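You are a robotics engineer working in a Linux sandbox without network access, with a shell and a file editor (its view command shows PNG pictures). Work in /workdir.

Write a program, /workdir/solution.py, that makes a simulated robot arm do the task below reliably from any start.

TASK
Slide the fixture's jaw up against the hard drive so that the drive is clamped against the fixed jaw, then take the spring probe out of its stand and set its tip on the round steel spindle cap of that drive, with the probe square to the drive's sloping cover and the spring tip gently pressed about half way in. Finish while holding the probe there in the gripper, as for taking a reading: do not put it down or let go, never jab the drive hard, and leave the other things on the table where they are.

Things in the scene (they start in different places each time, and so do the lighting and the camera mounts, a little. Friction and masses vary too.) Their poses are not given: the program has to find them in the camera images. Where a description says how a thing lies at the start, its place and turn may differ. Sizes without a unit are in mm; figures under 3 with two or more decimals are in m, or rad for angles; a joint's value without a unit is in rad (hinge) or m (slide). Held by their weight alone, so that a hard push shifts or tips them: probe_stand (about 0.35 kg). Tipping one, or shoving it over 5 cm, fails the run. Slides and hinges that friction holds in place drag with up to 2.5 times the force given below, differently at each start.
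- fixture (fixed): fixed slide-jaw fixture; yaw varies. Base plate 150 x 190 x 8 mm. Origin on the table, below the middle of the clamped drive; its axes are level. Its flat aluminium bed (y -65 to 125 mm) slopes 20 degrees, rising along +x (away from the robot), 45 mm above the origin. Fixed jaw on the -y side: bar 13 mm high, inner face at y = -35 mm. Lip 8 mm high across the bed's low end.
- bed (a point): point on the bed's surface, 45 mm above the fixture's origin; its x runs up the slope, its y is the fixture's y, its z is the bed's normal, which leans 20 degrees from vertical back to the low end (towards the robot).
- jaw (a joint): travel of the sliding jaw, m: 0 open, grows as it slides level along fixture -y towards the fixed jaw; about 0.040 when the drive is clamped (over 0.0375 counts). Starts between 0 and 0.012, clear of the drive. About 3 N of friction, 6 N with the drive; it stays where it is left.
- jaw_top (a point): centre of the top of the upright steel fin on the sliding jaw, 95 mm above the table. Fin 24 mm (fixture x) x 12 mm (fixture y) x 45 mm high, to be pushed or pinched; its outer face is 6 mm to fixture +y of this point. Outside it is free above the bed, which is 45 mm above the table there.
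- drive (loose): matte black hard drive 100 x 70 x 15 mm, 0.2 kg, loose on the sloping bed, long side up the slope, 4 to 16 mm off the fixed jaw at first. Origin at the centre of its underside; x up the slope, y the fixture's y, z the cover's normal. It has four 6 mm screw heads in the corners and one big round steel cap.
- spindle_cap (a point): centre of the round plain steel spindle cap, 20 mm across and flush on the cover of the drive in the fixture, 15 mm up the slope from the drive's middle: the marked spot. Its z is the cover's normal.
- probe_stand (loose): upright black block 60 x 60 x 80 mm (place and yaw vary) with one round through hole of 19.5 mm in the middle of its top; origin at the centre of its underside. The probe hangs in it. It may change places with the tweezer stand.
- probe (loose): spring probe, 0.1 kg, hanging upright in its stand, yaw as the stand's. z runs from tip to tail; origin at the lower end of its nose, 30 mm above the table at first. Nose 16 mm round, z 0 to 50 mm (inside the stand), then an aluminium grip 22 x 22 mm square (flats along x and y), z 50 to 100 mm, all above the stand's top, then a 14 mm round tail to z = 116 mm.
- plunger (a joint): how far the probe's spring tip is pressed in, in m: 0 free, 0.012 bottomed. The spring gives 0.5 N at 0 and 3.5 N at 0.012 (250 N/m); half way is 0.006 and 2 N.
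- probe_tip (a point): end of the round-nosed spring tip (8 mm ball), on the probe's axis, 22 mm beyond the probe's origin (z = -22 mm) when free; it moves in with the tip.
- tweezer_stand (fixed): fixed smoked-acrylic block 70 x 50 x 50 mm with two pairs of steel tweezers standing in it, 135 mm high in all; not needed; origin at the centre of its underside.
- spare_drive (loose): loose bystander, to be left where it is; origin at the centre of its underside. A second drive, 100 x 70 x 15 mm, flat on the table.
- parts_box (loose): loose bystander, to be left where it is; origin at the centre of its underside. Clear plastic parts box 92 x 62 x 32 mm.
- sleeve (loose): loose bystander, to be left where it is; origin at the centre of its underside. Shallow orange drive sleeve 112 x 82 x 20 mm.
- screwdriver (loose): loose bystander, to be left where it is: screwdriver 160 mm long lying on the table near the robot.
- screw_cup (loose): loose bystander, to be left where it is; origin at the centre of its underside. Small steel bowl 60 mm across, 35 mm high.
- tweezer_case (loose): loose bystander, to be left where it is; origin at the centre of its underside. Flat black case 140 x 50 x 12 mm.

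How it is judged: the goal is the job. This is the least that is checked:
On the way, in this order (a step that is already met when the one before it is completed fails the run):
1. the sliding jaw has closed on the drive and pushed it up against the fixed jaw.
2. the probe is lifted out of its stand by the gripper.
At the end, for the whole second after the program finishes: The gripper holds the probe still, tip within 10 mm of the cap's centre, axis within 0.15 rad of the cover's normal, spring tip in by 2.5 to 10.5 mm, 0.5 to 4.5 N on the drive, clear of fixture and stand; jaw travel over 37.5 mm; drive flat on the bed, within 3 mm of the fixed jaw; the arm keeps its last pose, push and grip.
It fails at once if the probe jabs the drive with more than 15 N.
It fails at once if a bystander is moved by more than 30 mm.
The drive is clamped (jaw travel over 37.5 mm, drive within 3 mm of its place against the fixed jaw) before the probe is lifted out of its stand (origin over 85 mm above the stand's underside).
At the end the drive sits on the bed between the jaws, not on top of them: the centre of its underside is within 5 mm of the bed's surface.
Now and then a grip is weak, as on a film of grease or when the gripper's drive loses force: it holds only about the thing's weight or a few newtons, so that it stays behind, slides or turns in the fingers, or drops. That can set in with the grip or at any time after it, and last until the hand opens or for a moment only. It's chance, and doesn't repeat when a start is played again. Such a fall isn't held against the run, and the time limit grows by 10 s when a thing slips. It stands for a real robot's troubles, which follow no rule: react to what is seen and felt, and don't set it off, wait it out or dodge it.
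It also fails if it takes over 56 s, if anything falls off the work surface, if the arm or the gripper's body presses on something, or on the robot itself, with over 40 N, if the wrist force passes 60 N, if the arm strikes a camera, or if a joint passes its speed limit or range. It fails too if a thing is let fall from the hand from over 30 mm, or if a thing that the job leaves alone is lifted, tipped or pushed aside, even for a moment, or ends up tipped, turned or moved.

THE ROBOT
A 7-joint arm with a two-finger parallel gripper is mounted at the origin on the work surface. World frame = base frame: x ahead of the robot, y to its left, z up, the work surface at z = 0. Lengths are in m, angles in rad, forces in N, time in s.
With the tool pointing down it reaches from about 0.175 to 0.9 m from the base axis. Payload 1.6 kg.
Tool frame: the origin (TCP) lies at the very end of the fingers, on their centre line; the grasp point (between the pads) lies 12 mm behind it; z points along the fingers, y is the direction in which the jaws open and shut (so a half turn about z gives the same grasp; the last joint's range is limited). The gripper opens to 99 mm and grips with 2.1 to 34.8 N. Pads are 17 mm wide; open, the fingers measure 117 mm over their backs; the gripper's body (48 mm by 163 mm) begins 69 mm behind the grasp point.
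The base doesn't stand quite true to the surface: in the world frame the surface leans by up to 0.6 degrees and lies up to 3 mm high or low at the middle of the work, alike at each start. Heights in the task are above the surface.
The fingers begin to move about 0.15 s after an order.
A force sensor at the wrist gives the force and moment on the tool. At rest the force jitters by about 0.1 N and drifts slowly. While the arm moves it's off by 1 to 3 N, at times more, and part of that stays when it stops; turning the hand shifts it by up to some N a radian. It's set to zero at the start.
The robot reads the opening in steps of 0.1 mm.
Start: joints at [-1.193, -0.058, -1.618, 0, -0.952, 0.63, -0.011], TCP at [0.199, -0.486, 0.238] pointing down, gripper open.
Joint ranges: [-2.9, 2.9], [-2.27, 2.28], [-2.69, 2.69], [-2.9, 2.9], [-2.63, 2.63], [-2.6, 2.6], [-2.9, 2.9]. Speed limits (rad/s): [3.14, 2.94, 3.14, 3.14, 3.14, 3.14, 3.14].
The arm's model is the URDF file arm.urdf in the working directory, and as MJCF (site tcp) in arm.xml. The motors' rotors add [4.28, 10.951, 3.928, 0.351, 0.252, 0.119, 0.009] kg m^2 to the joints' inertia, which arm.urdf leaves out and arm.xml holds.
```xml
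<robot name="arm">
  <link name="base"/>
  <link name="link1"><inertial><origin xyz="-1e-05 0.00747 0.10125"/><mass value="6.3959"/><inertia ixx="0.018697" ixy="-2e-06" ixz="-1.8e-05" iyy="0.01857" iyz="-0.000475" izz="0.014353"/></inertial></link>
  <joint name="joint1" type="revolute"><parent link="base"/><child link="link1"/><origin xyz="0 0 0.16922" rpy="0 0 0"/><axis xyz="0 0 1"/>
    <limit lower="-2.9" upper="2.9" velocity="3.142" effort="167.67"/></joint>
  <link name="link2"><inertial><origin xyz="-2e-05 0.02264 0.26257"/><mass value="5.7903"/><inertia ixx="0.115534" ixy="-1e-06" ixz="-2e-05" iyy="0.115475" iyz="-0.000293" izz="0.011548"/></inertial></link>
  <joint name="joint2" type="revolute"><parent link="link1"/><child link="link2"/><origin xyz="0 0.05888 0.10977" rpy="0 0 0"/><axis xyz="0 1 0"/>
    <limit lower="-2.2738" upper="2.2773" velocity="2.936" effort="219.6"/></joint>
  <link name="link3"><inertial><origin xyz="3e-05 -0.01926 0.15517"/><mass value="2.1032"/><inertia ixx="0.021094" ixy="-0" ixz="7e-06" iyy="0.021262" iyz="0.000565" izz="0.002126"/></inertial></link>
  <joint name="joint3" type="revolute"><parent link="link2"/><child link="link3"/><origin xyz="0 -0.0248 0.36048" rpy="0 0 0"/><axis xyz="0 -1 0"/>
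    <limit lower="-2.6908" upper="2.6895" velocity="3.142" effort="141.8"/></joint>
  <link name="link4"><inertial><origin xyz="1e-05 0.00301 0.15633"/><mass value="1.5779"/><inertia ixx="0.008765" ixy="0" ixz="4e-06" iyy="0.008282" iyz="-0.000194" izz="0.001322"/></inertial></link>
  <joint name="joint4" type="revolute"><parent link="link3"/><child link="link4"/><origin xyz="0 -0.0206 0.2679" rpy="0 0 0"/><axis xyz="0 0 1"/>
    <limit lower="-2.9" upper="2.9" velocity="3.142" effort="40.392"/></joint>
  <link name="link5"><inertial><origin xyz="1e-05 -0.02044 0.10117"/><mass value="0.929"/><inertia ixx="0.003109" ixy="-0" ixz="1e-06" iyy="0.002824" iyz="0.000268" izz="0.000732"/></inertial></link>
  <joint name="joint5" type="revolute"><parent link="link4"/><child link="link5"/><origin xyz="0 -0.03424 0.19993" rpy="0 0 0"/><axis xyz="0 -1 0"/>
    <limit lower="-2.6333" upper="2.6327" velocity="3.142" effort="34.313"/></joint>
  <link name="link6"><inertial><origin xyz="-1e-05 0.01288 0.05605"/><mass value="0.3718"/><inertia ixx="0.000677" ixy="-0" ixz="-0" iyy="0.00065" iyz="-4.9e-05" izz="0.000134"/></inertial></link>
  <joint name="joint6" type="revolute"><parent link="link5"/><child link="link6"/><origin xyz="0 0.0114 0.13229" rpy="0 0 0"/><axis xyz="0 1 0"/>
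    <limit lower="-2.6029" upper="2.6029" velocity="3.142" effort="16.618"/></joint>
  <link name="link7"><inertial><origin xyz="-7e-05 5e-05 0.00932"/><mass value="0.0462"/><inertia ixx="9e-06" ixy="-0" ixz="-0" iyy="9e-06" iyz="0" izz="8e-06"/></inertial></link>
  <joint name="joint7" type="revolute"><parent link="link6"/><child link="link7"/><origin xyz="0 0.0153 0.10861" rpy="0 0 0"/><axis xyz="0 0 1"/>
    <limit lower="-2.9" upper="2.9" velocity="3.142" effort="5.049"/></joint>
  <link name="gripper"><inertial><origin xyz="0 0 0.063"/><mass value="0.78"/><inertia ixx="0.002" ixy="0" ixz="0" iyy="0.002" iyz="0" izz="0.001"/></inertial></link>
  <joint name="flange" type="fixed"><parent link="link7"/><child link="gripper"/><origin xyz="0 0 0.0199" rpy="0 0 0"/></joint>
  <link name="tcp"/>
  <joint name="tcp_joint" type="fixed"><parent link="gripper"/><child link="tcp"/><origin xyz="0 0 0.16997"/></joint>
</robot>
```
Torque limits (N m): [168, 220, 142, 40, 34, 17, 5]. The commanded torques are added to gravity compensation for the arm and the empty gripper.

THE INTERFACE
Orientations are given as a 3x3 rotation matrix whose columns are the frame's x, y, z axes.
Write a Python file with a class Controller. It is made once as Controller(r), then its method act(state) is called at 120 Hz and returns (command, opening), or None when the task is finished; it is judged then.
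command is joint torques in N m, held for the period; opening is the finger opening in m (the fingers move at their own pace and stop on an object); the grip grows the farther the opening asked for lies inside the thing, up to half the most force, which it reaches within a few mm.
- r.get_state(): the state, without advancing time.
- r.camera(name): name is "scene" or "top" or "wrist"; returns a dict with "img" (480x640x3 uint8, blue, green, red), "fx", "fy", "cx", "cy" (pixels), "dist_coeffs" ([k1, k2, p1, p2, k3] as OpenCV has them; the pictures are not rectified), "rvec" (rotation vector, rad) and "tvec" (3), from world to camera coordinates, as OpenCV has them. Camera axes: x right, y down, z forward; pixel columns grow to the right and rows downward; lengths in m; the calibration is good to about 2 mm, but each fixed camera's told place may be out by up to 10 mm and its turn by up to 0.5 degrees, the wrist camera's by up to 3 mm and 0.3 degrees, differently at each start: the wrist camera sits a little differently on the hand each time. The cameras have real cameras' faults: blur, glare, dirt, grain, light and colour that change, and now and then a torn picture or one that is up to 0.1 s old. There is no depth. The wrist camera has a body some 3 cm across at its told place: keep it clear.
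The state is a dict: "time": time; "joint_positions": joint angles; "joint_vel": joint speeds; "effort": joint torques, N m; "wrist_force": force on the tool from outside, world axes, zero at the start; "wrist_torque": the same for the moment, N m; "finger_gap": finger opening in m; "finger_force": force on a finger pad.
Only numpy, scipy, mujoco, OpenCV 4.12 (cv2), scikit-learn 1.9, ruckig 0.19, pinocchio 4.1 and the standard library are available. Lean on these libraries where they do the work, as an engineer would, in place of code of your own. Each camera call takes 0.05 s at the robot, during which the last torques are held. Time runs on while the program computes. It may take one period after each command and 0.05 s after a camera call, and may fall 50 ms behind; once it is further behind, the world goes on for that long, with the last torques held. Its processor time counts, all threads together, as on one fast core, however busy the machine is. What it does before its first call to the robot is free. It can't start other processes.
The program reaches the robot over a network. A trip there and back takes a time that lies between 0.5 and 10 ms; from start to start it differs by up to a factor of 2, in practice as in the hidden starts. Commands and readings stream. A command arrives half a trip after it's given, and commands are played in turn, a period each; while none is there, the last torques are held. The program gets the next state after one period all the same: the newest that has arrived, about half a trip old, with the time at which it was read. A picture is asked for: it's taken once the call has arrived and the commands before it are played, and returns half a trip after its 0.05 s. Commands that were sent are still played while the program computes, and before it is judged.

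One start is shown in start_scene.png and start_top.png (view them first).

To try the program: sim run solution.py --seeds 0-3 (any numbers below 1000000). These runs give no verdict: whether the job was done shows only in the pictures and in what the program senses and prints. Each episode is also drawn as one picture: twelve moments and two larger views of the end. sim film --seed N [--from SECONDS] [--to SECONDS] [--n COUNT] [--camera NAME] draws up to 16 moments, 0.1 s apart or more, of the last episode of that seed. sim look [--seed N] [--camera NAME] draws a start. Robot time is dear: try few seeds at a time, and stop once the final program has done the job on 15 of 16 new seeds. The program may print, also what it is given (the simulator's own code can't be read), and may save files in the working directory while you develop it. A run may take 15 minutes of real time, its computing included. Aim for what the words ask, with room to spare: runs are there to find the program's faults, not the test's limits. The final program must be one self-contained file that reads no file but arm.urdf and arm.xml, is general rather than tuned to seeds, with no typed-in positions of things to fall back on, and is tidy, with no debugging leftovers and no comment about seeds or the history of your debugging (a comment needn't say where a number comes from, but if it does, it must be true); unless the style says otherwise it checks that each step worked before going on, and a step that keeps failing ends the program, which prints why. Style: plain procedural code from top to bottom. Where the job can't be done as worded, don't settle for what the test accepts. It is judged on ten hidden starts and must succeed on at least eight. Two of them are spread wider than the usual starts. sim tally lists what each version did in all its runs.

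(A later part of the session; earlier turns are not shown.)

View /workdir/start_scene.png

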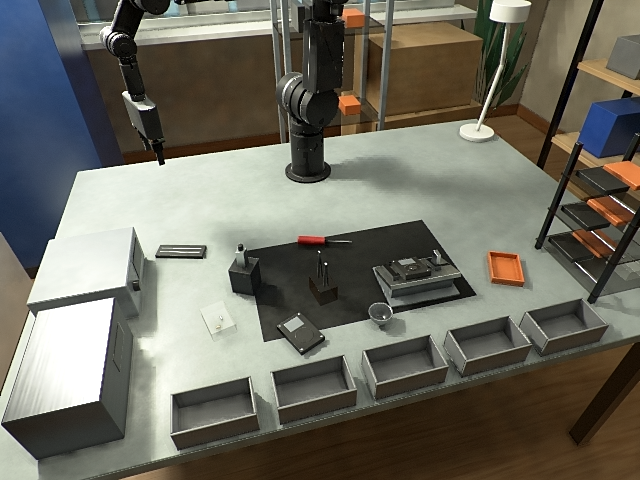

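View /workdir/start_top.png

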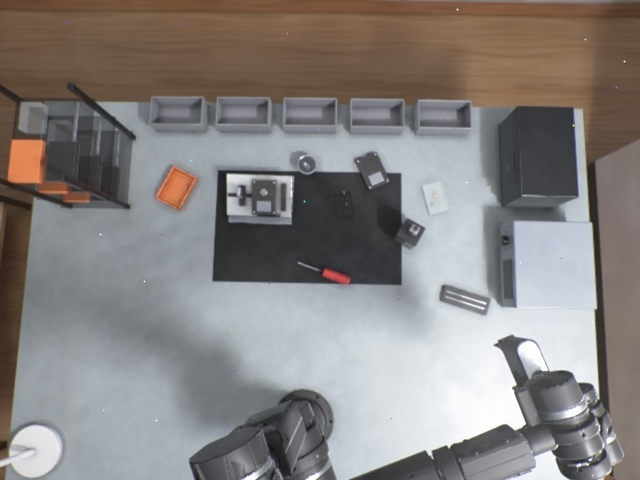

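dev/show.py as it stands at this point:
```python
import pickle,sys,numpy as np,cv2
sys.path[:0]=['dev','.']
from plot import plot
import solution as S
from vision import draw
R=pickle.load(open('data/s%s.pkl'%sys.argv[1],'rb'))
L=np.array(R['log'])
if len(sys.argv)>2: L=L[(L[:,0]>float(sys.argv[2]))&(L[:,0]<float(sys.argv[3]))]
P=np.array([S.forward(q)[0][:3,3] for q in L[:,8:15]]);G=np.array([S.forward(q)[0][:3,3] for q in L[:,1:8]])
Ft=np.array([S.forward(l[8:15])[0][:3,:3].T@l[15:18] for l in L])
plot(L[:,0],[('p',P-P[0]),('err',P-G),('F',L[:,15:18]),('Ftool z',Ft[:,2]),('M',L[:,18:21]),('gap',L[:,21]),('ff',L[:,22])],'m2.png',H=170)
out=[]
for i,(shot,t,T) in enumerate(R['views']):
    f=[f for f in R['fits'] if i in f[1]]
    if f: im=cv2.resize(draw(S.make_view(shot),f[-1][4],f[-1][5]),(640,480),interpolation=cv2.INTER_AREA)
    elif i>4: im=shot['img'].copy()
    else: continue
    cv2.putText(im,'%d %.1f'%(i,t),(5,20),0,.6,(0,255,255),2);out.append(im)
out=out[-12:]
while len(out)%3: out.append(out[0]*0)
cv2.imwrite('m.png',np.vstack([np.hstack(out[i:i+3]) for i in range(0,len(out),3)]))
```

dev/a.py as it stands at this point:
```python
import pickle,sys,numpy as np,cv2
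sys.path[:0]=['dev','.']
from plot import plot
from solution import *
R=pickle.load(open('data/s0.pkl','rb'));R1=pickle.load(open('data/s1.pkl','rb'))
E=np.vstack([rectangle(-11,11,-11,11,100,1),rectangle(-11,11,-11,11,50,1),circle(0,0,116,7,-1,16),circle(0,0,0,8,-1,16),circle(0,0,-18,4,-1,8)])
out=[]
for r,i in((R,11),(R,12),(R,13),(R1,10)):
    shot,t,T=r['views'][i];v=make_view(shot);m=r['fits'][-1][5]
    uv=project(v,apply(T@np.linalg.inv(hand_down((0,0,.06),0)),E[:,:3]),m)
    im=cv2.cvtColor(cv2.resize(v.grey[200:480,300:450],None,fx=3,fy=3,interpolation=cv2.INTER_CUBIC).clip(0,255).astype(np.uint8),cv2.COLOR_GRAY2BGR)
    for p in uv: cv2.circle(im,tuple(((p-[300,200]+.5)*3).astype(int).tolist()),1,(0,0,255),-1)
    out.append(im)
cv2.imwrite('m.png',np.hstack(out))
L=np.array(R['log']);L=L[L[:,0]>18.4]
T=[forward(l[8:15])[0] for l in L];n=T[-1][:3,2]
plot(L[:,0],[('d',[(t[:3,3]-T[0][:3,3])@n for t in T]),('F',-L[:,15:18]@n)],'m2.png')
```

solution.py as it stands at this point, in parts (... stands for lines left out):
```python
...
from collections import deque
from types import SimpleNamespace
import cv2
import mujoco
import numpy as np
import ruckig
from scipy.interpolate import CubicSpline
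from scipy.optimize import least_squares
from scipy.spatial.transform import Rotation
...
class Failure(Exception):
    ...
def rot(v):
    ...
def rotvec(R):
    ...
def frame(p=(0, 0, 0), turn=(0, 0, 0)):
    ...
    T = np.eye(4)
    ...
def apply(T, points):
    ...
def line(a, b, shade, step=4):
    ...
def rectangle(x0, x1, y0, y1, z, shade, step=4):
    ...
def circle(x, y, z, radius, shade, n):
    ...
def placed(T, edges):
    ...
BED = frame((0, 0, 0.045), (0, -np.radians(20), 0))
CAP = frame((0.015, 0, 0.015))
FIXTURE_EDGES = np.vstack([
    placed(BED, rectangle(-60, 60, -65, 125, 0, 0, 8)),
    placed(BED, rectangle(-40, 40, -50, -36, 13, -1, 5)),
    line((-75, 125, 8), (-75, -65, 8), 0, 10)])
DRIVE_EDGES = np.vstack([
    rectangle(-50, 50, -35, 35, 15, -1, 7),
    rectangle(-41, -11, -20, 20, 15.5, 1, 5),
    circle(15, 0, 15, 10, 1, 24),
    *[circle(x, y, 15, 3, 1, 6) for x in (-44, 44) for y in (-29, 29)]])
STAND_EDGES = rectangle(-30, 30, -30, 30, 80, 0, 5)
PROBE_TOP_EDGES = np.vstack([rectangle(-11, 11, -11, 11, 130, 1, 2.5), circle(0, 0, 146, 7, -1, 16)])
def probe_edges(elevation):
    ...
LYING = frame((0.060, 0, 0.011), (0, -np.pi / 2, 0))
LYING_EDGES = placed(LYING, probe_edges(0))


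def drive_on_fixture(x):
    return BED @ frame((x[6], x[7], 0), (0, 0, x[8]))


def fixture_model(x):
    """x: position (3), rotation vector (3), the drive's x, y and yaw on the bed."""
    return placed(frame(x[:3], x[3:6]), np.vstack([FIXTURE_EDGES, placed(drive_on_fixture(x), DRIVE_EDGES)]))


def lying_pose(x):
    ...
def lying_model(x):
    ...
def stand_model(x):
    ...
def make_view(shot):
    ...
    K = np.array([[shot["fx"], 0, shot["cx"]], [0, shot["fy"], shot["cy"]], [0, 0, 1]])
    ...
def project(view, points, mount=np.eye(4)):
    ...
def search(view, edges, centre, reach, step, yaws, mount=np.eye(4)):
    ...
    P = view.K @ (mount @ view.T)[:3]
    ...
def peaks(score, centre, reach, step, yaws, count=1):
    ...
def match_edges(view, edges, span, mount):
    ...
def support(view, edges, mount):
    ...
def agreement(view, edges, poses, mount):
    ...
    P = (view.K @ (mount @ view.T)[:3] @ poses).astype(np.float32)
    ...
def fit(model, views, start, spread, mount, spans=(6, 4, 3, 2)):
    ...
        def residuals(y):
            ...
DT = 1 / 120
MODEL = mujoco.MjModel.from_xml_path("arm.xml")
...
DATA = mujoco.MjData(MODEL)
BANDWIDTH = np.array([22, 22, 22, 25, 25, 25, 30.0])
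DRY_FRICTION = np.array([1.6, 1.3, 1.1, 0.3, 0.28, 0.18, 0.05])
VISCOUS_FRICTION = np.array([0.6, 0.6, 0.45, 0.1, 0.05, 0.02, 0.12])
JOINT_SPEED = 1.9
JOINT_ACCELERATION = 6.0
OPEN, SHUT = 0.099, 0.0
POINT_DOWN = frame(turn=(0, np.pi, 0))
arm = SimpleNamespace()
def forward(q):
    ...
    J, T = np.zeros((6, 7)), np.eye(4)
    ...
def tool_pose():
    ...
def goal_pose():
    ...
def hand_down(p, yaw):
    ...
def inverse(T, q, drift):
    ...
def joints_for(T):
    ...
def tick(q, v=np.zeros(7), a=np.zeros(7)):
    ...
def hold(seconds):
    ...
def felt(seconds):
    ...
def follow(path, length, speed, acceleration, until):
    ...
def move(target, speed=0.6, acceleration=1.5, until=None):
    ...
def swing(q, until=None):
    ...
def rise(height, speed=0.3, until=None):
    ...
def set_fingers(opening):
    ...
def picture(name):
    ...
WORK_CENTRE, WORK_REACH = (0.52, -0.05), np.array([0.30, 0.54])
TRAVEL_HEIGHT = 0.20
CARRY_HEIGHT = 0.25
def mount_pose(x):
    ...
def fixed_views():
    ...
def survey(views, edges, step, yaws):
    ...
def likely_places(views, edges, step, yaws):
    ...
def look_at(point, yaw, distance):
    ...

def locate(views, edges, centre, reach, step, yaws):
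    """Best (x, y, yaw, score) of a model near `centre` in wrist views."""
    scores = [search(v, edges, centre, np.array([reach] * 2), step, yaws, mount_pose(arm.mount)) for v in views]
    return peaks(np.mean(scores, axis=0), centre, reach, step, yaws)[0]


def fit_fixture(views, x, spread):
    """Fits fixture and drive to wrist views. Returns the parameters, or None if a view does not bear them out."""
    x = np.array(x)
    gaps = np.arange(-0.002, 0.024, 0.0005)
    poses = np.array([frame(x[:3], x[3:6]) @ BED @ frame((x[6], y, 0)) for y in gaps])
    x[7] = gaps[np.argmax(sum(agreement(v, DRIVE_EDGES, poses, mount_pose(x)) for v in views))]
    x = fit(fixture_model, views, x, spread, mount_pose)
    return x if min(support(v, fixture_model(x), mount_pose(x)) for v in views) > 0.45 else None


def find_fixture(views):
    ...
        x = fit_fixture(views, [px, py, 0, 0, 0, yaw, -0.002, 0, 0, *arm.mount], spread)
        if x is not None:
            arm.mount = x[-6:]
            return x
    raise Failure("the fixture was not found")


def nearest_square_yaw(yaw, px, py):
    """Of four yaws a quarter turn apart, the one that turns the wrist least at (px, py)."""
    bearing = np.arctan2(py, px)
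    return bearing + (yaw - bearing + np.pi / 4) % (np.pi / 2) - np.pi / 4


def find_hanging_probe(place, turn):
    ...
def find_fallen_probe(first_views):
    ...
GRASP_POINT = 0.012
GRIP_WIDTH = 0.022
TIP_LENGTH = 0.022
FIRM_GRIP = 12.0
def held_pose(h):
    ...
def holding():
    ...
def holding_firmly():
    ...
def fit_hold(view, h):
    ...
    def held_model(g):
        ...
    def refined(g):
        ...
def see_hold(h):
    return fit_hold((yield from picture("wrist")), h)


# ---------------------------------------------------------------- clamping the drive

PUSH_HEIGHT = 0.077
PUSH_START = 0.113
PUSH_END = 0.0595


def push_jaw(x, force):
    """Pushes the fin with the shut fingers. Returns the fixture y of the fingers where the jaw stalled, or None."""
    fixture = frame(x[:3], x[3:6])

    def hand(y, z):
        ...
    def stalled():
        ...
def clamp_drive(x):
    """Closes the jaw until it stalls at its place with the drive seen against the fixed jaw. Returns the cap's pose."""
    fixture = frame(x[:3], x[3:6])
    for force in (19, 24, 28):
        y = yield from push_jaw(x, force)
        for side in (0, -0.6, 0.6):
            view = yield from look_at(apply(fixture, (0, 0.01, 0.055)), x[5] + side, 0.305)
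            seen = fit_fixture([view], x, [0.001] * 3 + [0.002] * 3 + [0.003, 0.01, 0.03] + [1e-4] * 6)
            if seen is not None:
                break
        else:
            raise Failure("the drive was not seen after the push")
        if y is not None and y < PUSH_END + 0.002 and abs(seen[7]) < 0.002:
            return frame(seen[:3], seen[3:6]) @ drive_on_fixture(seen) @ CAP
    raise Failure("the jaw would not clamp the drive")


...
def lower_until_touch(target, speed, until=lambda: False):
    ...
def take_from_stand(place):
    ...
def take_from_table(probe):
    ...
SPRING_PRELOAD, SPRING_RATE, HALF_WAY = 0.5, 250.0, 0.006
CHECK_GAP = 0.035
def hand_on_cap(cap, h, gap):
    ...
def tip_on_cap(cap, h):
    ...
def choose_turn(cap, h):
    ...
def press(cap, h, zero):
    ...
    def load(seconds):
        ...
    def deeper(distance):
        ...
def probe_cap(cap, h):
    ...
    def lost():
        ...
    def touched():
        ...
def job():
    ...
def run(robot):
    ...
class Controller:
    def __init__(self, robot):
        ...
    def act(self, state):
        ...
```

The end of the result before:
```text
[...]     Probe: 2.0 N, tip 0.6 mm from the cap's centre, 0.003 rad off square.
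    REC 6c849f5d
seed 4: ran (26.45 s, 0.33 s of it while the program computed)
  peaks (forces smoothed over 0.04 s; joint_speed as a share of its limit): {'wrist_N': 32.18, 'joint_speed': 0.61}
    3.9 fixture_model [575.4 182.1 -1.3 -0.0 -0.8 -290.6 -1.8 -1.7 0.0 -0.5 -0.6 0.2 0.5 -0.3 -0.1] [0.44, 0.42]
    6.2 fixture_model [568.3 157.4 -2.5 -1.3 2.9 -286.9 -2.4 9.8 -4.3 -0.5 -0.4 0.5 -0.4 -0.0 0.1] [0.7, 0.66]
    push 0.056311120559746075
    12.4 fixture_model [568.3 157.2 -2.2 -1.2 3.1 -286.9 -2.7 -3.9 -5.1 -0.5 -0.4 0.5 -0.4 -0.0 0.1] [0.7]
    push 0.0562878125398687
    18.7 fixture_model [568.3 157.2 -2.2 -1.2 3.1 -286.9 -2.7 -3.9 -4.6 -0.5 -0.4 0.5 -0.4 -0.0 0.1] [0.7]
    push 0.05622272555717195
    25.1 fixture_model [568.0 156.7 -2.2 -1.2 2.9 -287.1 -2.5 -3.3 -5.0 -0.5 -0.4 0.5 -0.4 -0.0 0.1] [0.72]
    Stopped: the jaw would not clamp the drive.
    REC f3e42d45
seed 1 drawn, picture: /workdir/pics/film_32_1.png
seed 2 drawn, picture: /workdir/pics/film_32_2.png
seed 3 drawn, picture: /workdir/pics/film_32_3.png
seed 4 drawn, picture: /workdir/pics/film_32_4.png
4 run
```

```bash
cd /workdir; python3 dev/show.py 4; cp m.png m3.png; python3 dev/show.py 2 14 23
```

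View /workdir/m3.png

View /workdir/m.png

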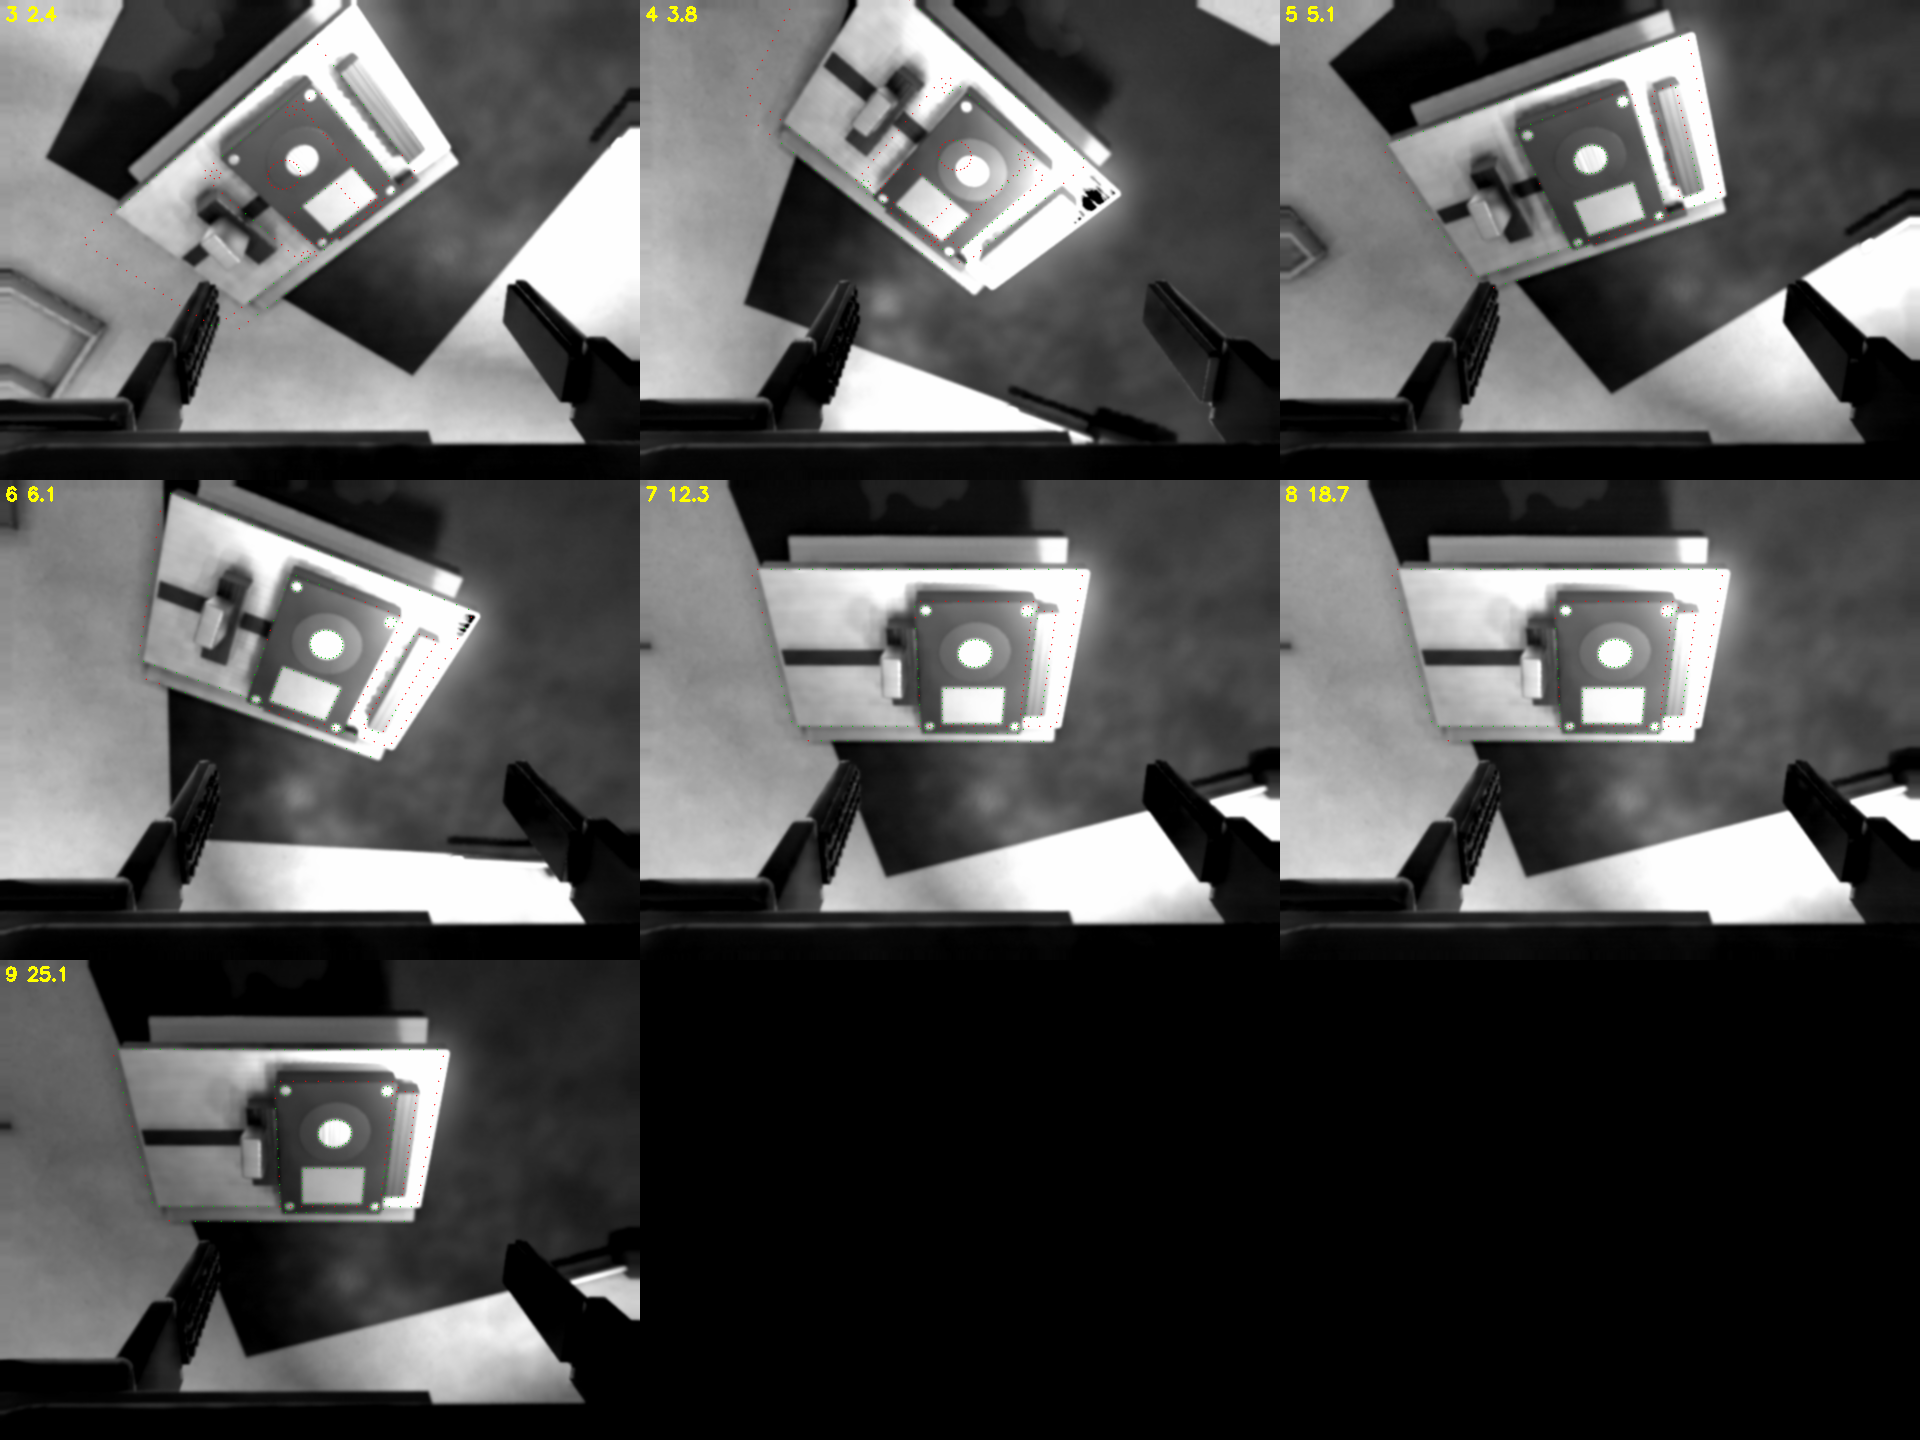

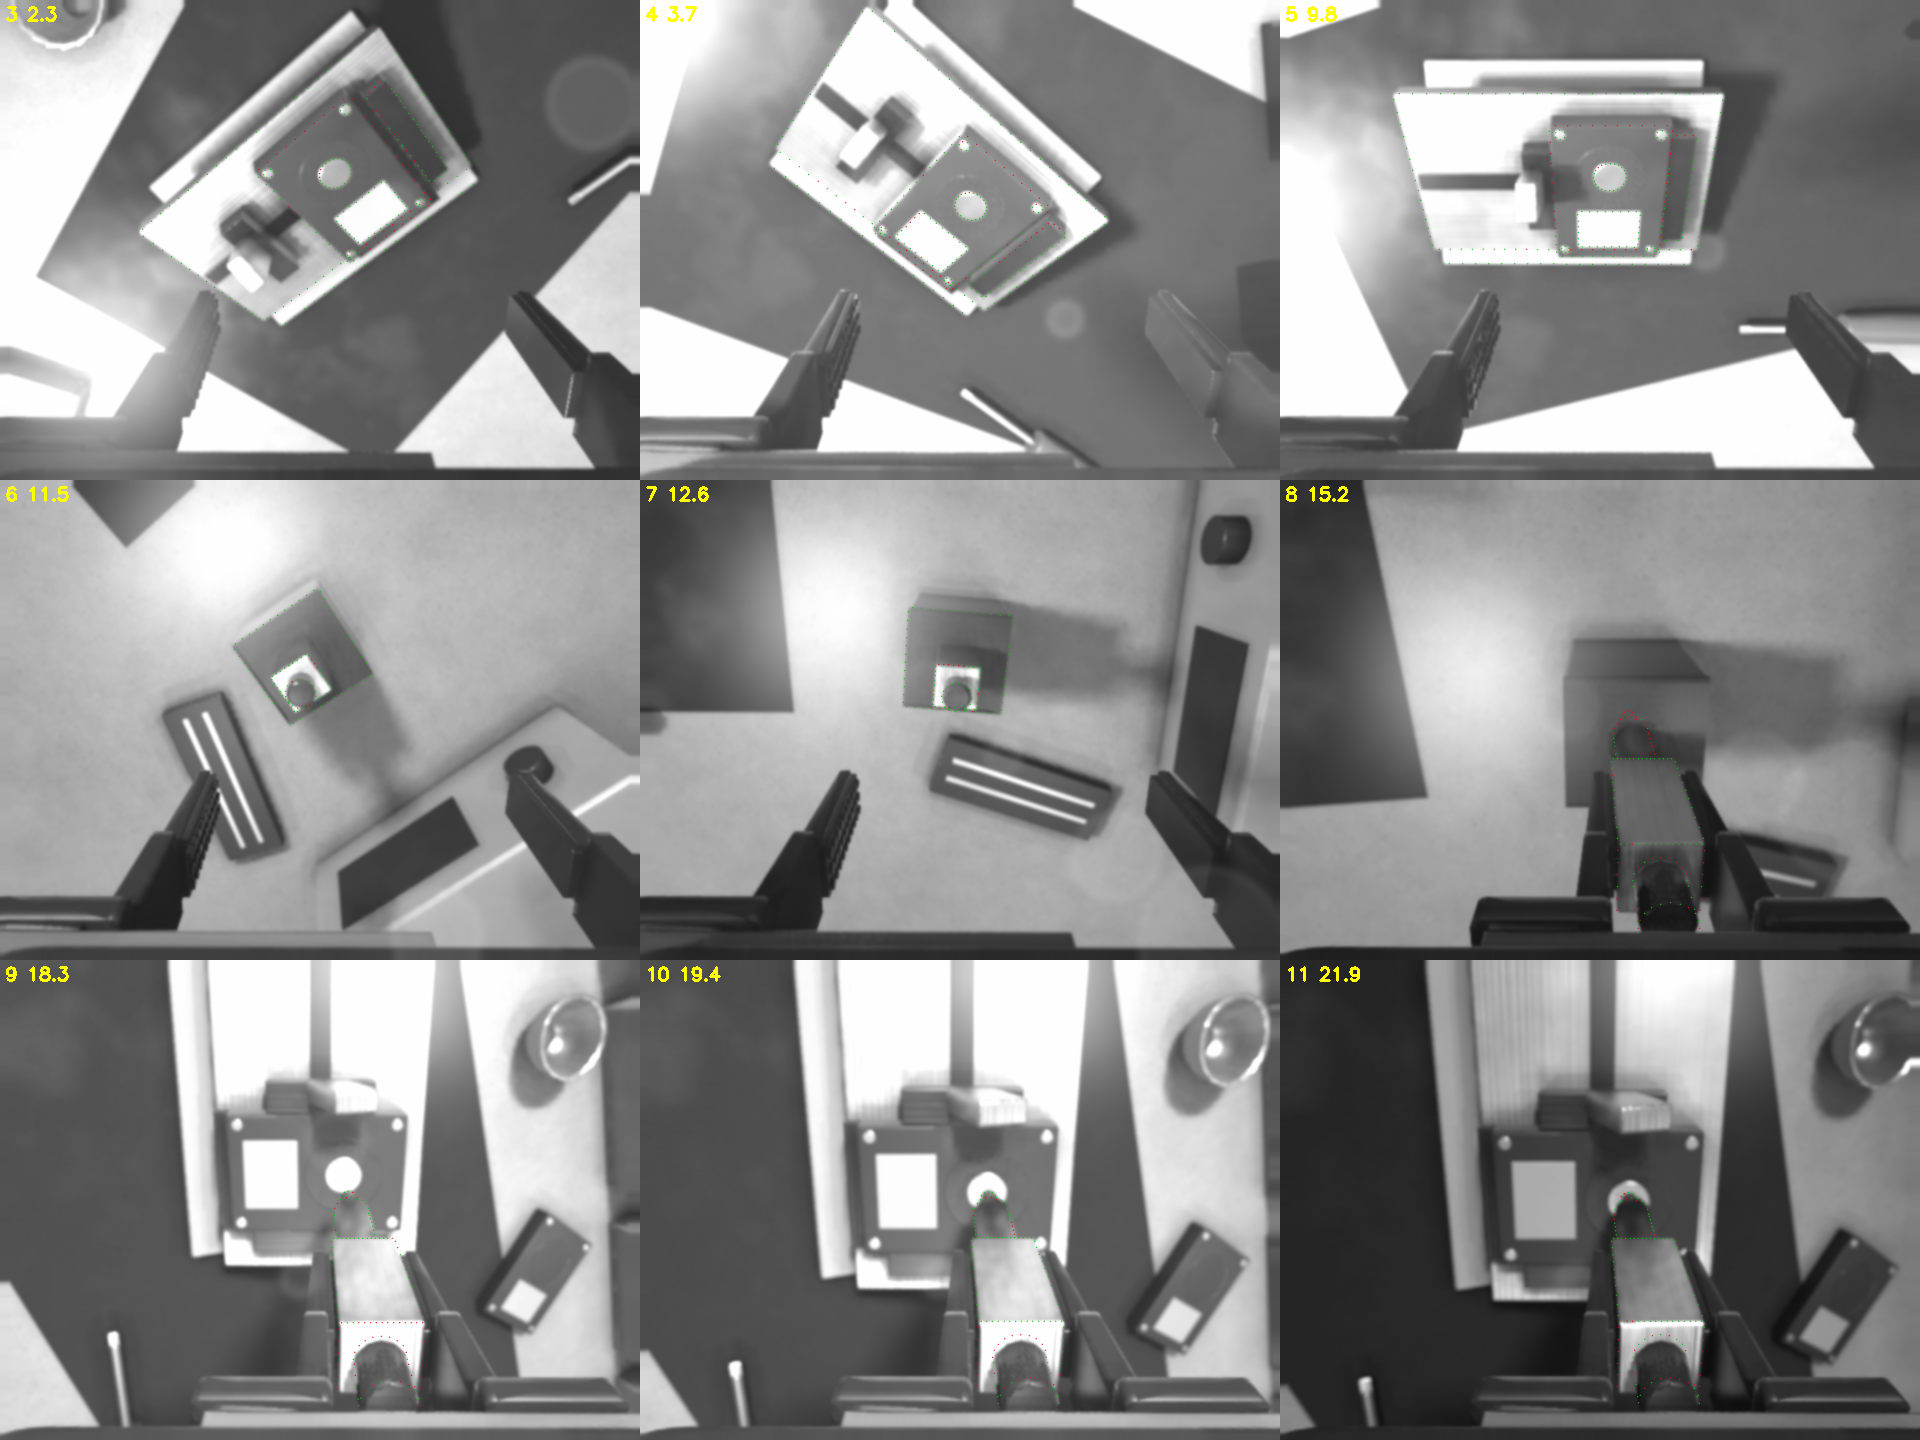

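```bash
cd /workdir; cat > dev/ed.py <<'E'
s=open('/workdir/solution.py').read()
def rep(a,b):
    global s
    assert s.count(a)==1,(s.count(a),a); s=s.replace(a,b)
def between(a,b,new):
    global s
    i=s.index(a);j=s.index(b,i);s=s[:i]+new+s[j:]
def save(): open('/workdir/solution.py','w').write(s)
E
cat > dev/e.py <<'E'
from ed import *
between('def fit_fixture','def nearest_square_yaw','''def best_gap(views, edges, pose_for):
    """The gap between drive and fixed jaw at which `edges`, at pose_for(gap), suit the wrist views best."""
    gaps = np.arange(-0.001, 0.022, 0.0005)
    poses = np.array([pose_for(gap) for gap in gaps])
    return gaps[np.argmax(sum(agreement(v, edges, poses, mount_pose(arm.mount)) for v in views))]


def fit_fixture(views, x, spread):
    """Fits fixture and drive to wrist views. Returns the parameters, or None if a view does not bear them out."""
    x = fit(fixture_model, views, x, spread, mount_pose)
    shares = [support(v, fixture_model(x)[len(FIXTURE_EDGES):], mount_pose(x)) for v in views]
    return x if min(shares) > 0.45 and np.mean(shares) > 0.55 else None


def sight_fixture(views, px, py, yaw):
    """Finds the drive near (px, py, yaw), then the fixture around it, and fits both and the camera's mount."""
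    px, py, yaw, _ = locate(views, placed(BED, DRIVE_EDGES), (px, py), 0.045, 0.0015,
                            yaw + np.radians(np.arange(-12, 13, 2)))

    def fixture_for(gap):
        return frame((px, py, 0), (0, 0, yaw)) @ frame((0.002, -gap, 0))

    gap = best_gap(views, FIXTURE_EDGES, fixture_for)
    spread = [0.01, 0.01, 0.004, 0.006, 0.006, 0.05, 0.003, 0.01, 0.03] + [0.002] * 3 + [0.003] * 3
    return fit_fixture(views, [*fixture_for(gap)[:3, 3], 0, 0, yaw, -0.002, gap, 0, *arm.mount], spread)


def find_fixture(first_views):
    """Fixture parameters from two wrist views. Turning the hand between them also calibrates the camera."""
    edges = fixture_model([0, 0, 0, 0, 0, 0, 0, 0.01, 0])
    places = likely_places(first_views, edges[::2], 0.004, np.radians(np.arange(-56, 57, 8)))
    for (px, py, yaw, _), turn in zip([places[0], *places], (0.7, 0.35, 0.7, 0.7)):
        middle = apply(frame((px, py, 0), (0, 0, yaw)), (0, 0.02, 0.055))
        views = []
        for side in (-turn, turn):
            views.append((yield from look_at(middle, yaw + side, 0.305)))
        x = sight_fixture(views, px, py, yaw)
        if x is not None:
            arm.mount = x[-6:]
            return x
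    raise Failure("the fixture was not found")


''')
rep('''            seen = fit_fixture([view], x, [0.001]''','''            x[7] = best_gap([view], DRIVE_EDGES, lambda gap: fixture @ BED @ frame((x[6], gap, 0)))
            seen = fit_fixture([view], x, [0.001]''')
rep("y < PUSH_END + 0.002 and abs(seen[7]) < 0.002:","abs(y - seen[7] - PUSH_END) < 0.002 and seen[7] < 0.002:")
rep("PUSH_END = 0.0595","PUSH_END = 0.060")
save()
E
python3 dev/e.py; cat > dev/a.py <<'E'
import pickle,sys,numpy as np,cv2,time
sys.path[:0]=['dev','.']
from solution import *
np.set_printoptions(precision=1,suppress=True,linewidth=150)
for s in range(5):
    R=pickle.load(open(f'data/s{s}.pkl','rb'))
    for f in R['fits']:
        if f[0]=='fixture_model' and len(f[1])==2:
            V=[make_view(R['views'][i][0]) for i in f[1]];arm.mount=np.zeros(6)
            x=sight_fixture(V,f[2][0],f[2][1],f[2][5]);print(s,x*1000,[support(v,fixture_model(x)[len(FIXTURE_EDGES):],mount_pose(x)).round(2) for v in V])
    arm.mount=x[-6:]
    for f in R['fits']:
        if f[0]=='hold':
            sh,t,T=R['views'][f[1][0]];v=make_view(sh);v.tool=T
            t=time.process_time()
            print('   ',*[fit_hold(v,np.array(h))*1000 for h in ([0,0,.052,0],[0,0,.08,.15],[.002,0,.067,-.2])],round((time.process_time()-t)/3,2))
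c=pickle.load(open('data/p0.pkl','rb'))[0]
cv2.imwrite('m.png',np.hstack([cv2.resize(c['top']['img'][80:340,440:640],None,fx=3,fy=3),cv2.resize(c['scene']['img'][200:460,0:200],None,fx=3,fy=3)]))
E
python3 dev/a.py
```

View /workdir/m.png

```text
0 [ 658.6  -35.9    1.     1.3    1.6 -337.8   -2.4   11.     3.    -0.3    1.2    0.1   -1.4   -0.6   -0.2] [np.float64(0.59), np.float64(0.77)]
1 [633.  189.   -0.6  -0.5   0.  316.6  -2.1  13.6  -0.4  -2.2   1.1   0.5  -1.   -1.7  -0.2] [np.float64(0.81), np.float64(0.81)]
    [ -1.1  -0.1  67.8 -19.8] [ -2.   -0.4  69.4 -16.5] [ -1.1  -0.2  67.8 -19.7] 0.06
    [-0.9 -0.1 66.5  4.9] [-1.9 -0.3 69.7 -4. ] [-1.1 -0.1 68.3 -6. ] 0.05
    [-1.9 -0.3 69.8 -3.5] [-1.9 -0.3 69.8 -3. ] [-1.1 -0.1 68.4 -6.3] 0.05
    [-1.9 -0.2 69.7 -6.3] [-1.9 -0.3 69.7 -6.8] [ -0.2   0.1  66.4 -21.5] 0.05
2 [ 582.5   62.5   -0.9   -1.1    2.4 -287.8   -2.3    6.     0.4    0.2    1.7    0.8   -1.4    0.3    0.1] [np.float64(0.69), np.float64(0.74)]
    [-1.8  0.2 68.2 -1.7] [-3.1 -0.2 70.9 14.7] [ -1.1   0.2  69.5 -78.1] 0.05
    [-2.2 -0.  70.  -4.9] [-3.  -0.3 71.3 -3. ] [-1.4  0.2 68.7 -7.5] 0.05
    [-2.2  0.  69.9 -5.9] [-3.  -0.2 71.2 -3.5] [-1.4  0.3 68.6 -8.5] 0.05
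    [-3.  -0.1 71.1 -4.8] [-3.  -0.1 71.1 -4.5] [ -1.    0.3  67.3 -21.5] 0.05
3 [492.9  61.3   0.5   0.1   3.   57.   -2.3   9.7   0.9  -0.8   0.1  -0.1  -0.6  -0.5   0. ] [np.float64(0.81), np.float64(0.74)]
    [ -0.   -0.3  65.3 -22. ] [ -0.7  -0.5  66.7 -18.2] [  0.3  -0.2  63.8 -39.3] 0.07
    [-1.3 -0.8 68.1 -5.7] [-0.4 -0.7 66.7 -8. ] [ -0.1  -0.6  65.3 -22.3] 0.05
    [-1.3 -0.8 68.  -6.9] [-1.2 -0.8 68.  -7.5] [  0.8  -0.5  63.7 -26.4] 0.05
    [-0.9 -0.8 66.4  6.8] [  0.8  -0.5  63.7 -28.4] [ -0.8  -0.6  66.8 -20.7] 0.05
4 [ 567.1  153.2   -1.7   -1.5    0.7 -289.1   -2.    13.9   -2.6   -0.6   -0.3    0.4   -0.    -0.2    0.1] [np.float64(0.89), np.float64(0.74)]
4 [ 567.2  153.2   -1.9   -0.9    1.3 -288.5   -2.2   14.    -3.6   -0.6   -0.2    0.4   -0.2   -0.2    0.1] [np.float64(0.82), np.float64(0.73)]
```

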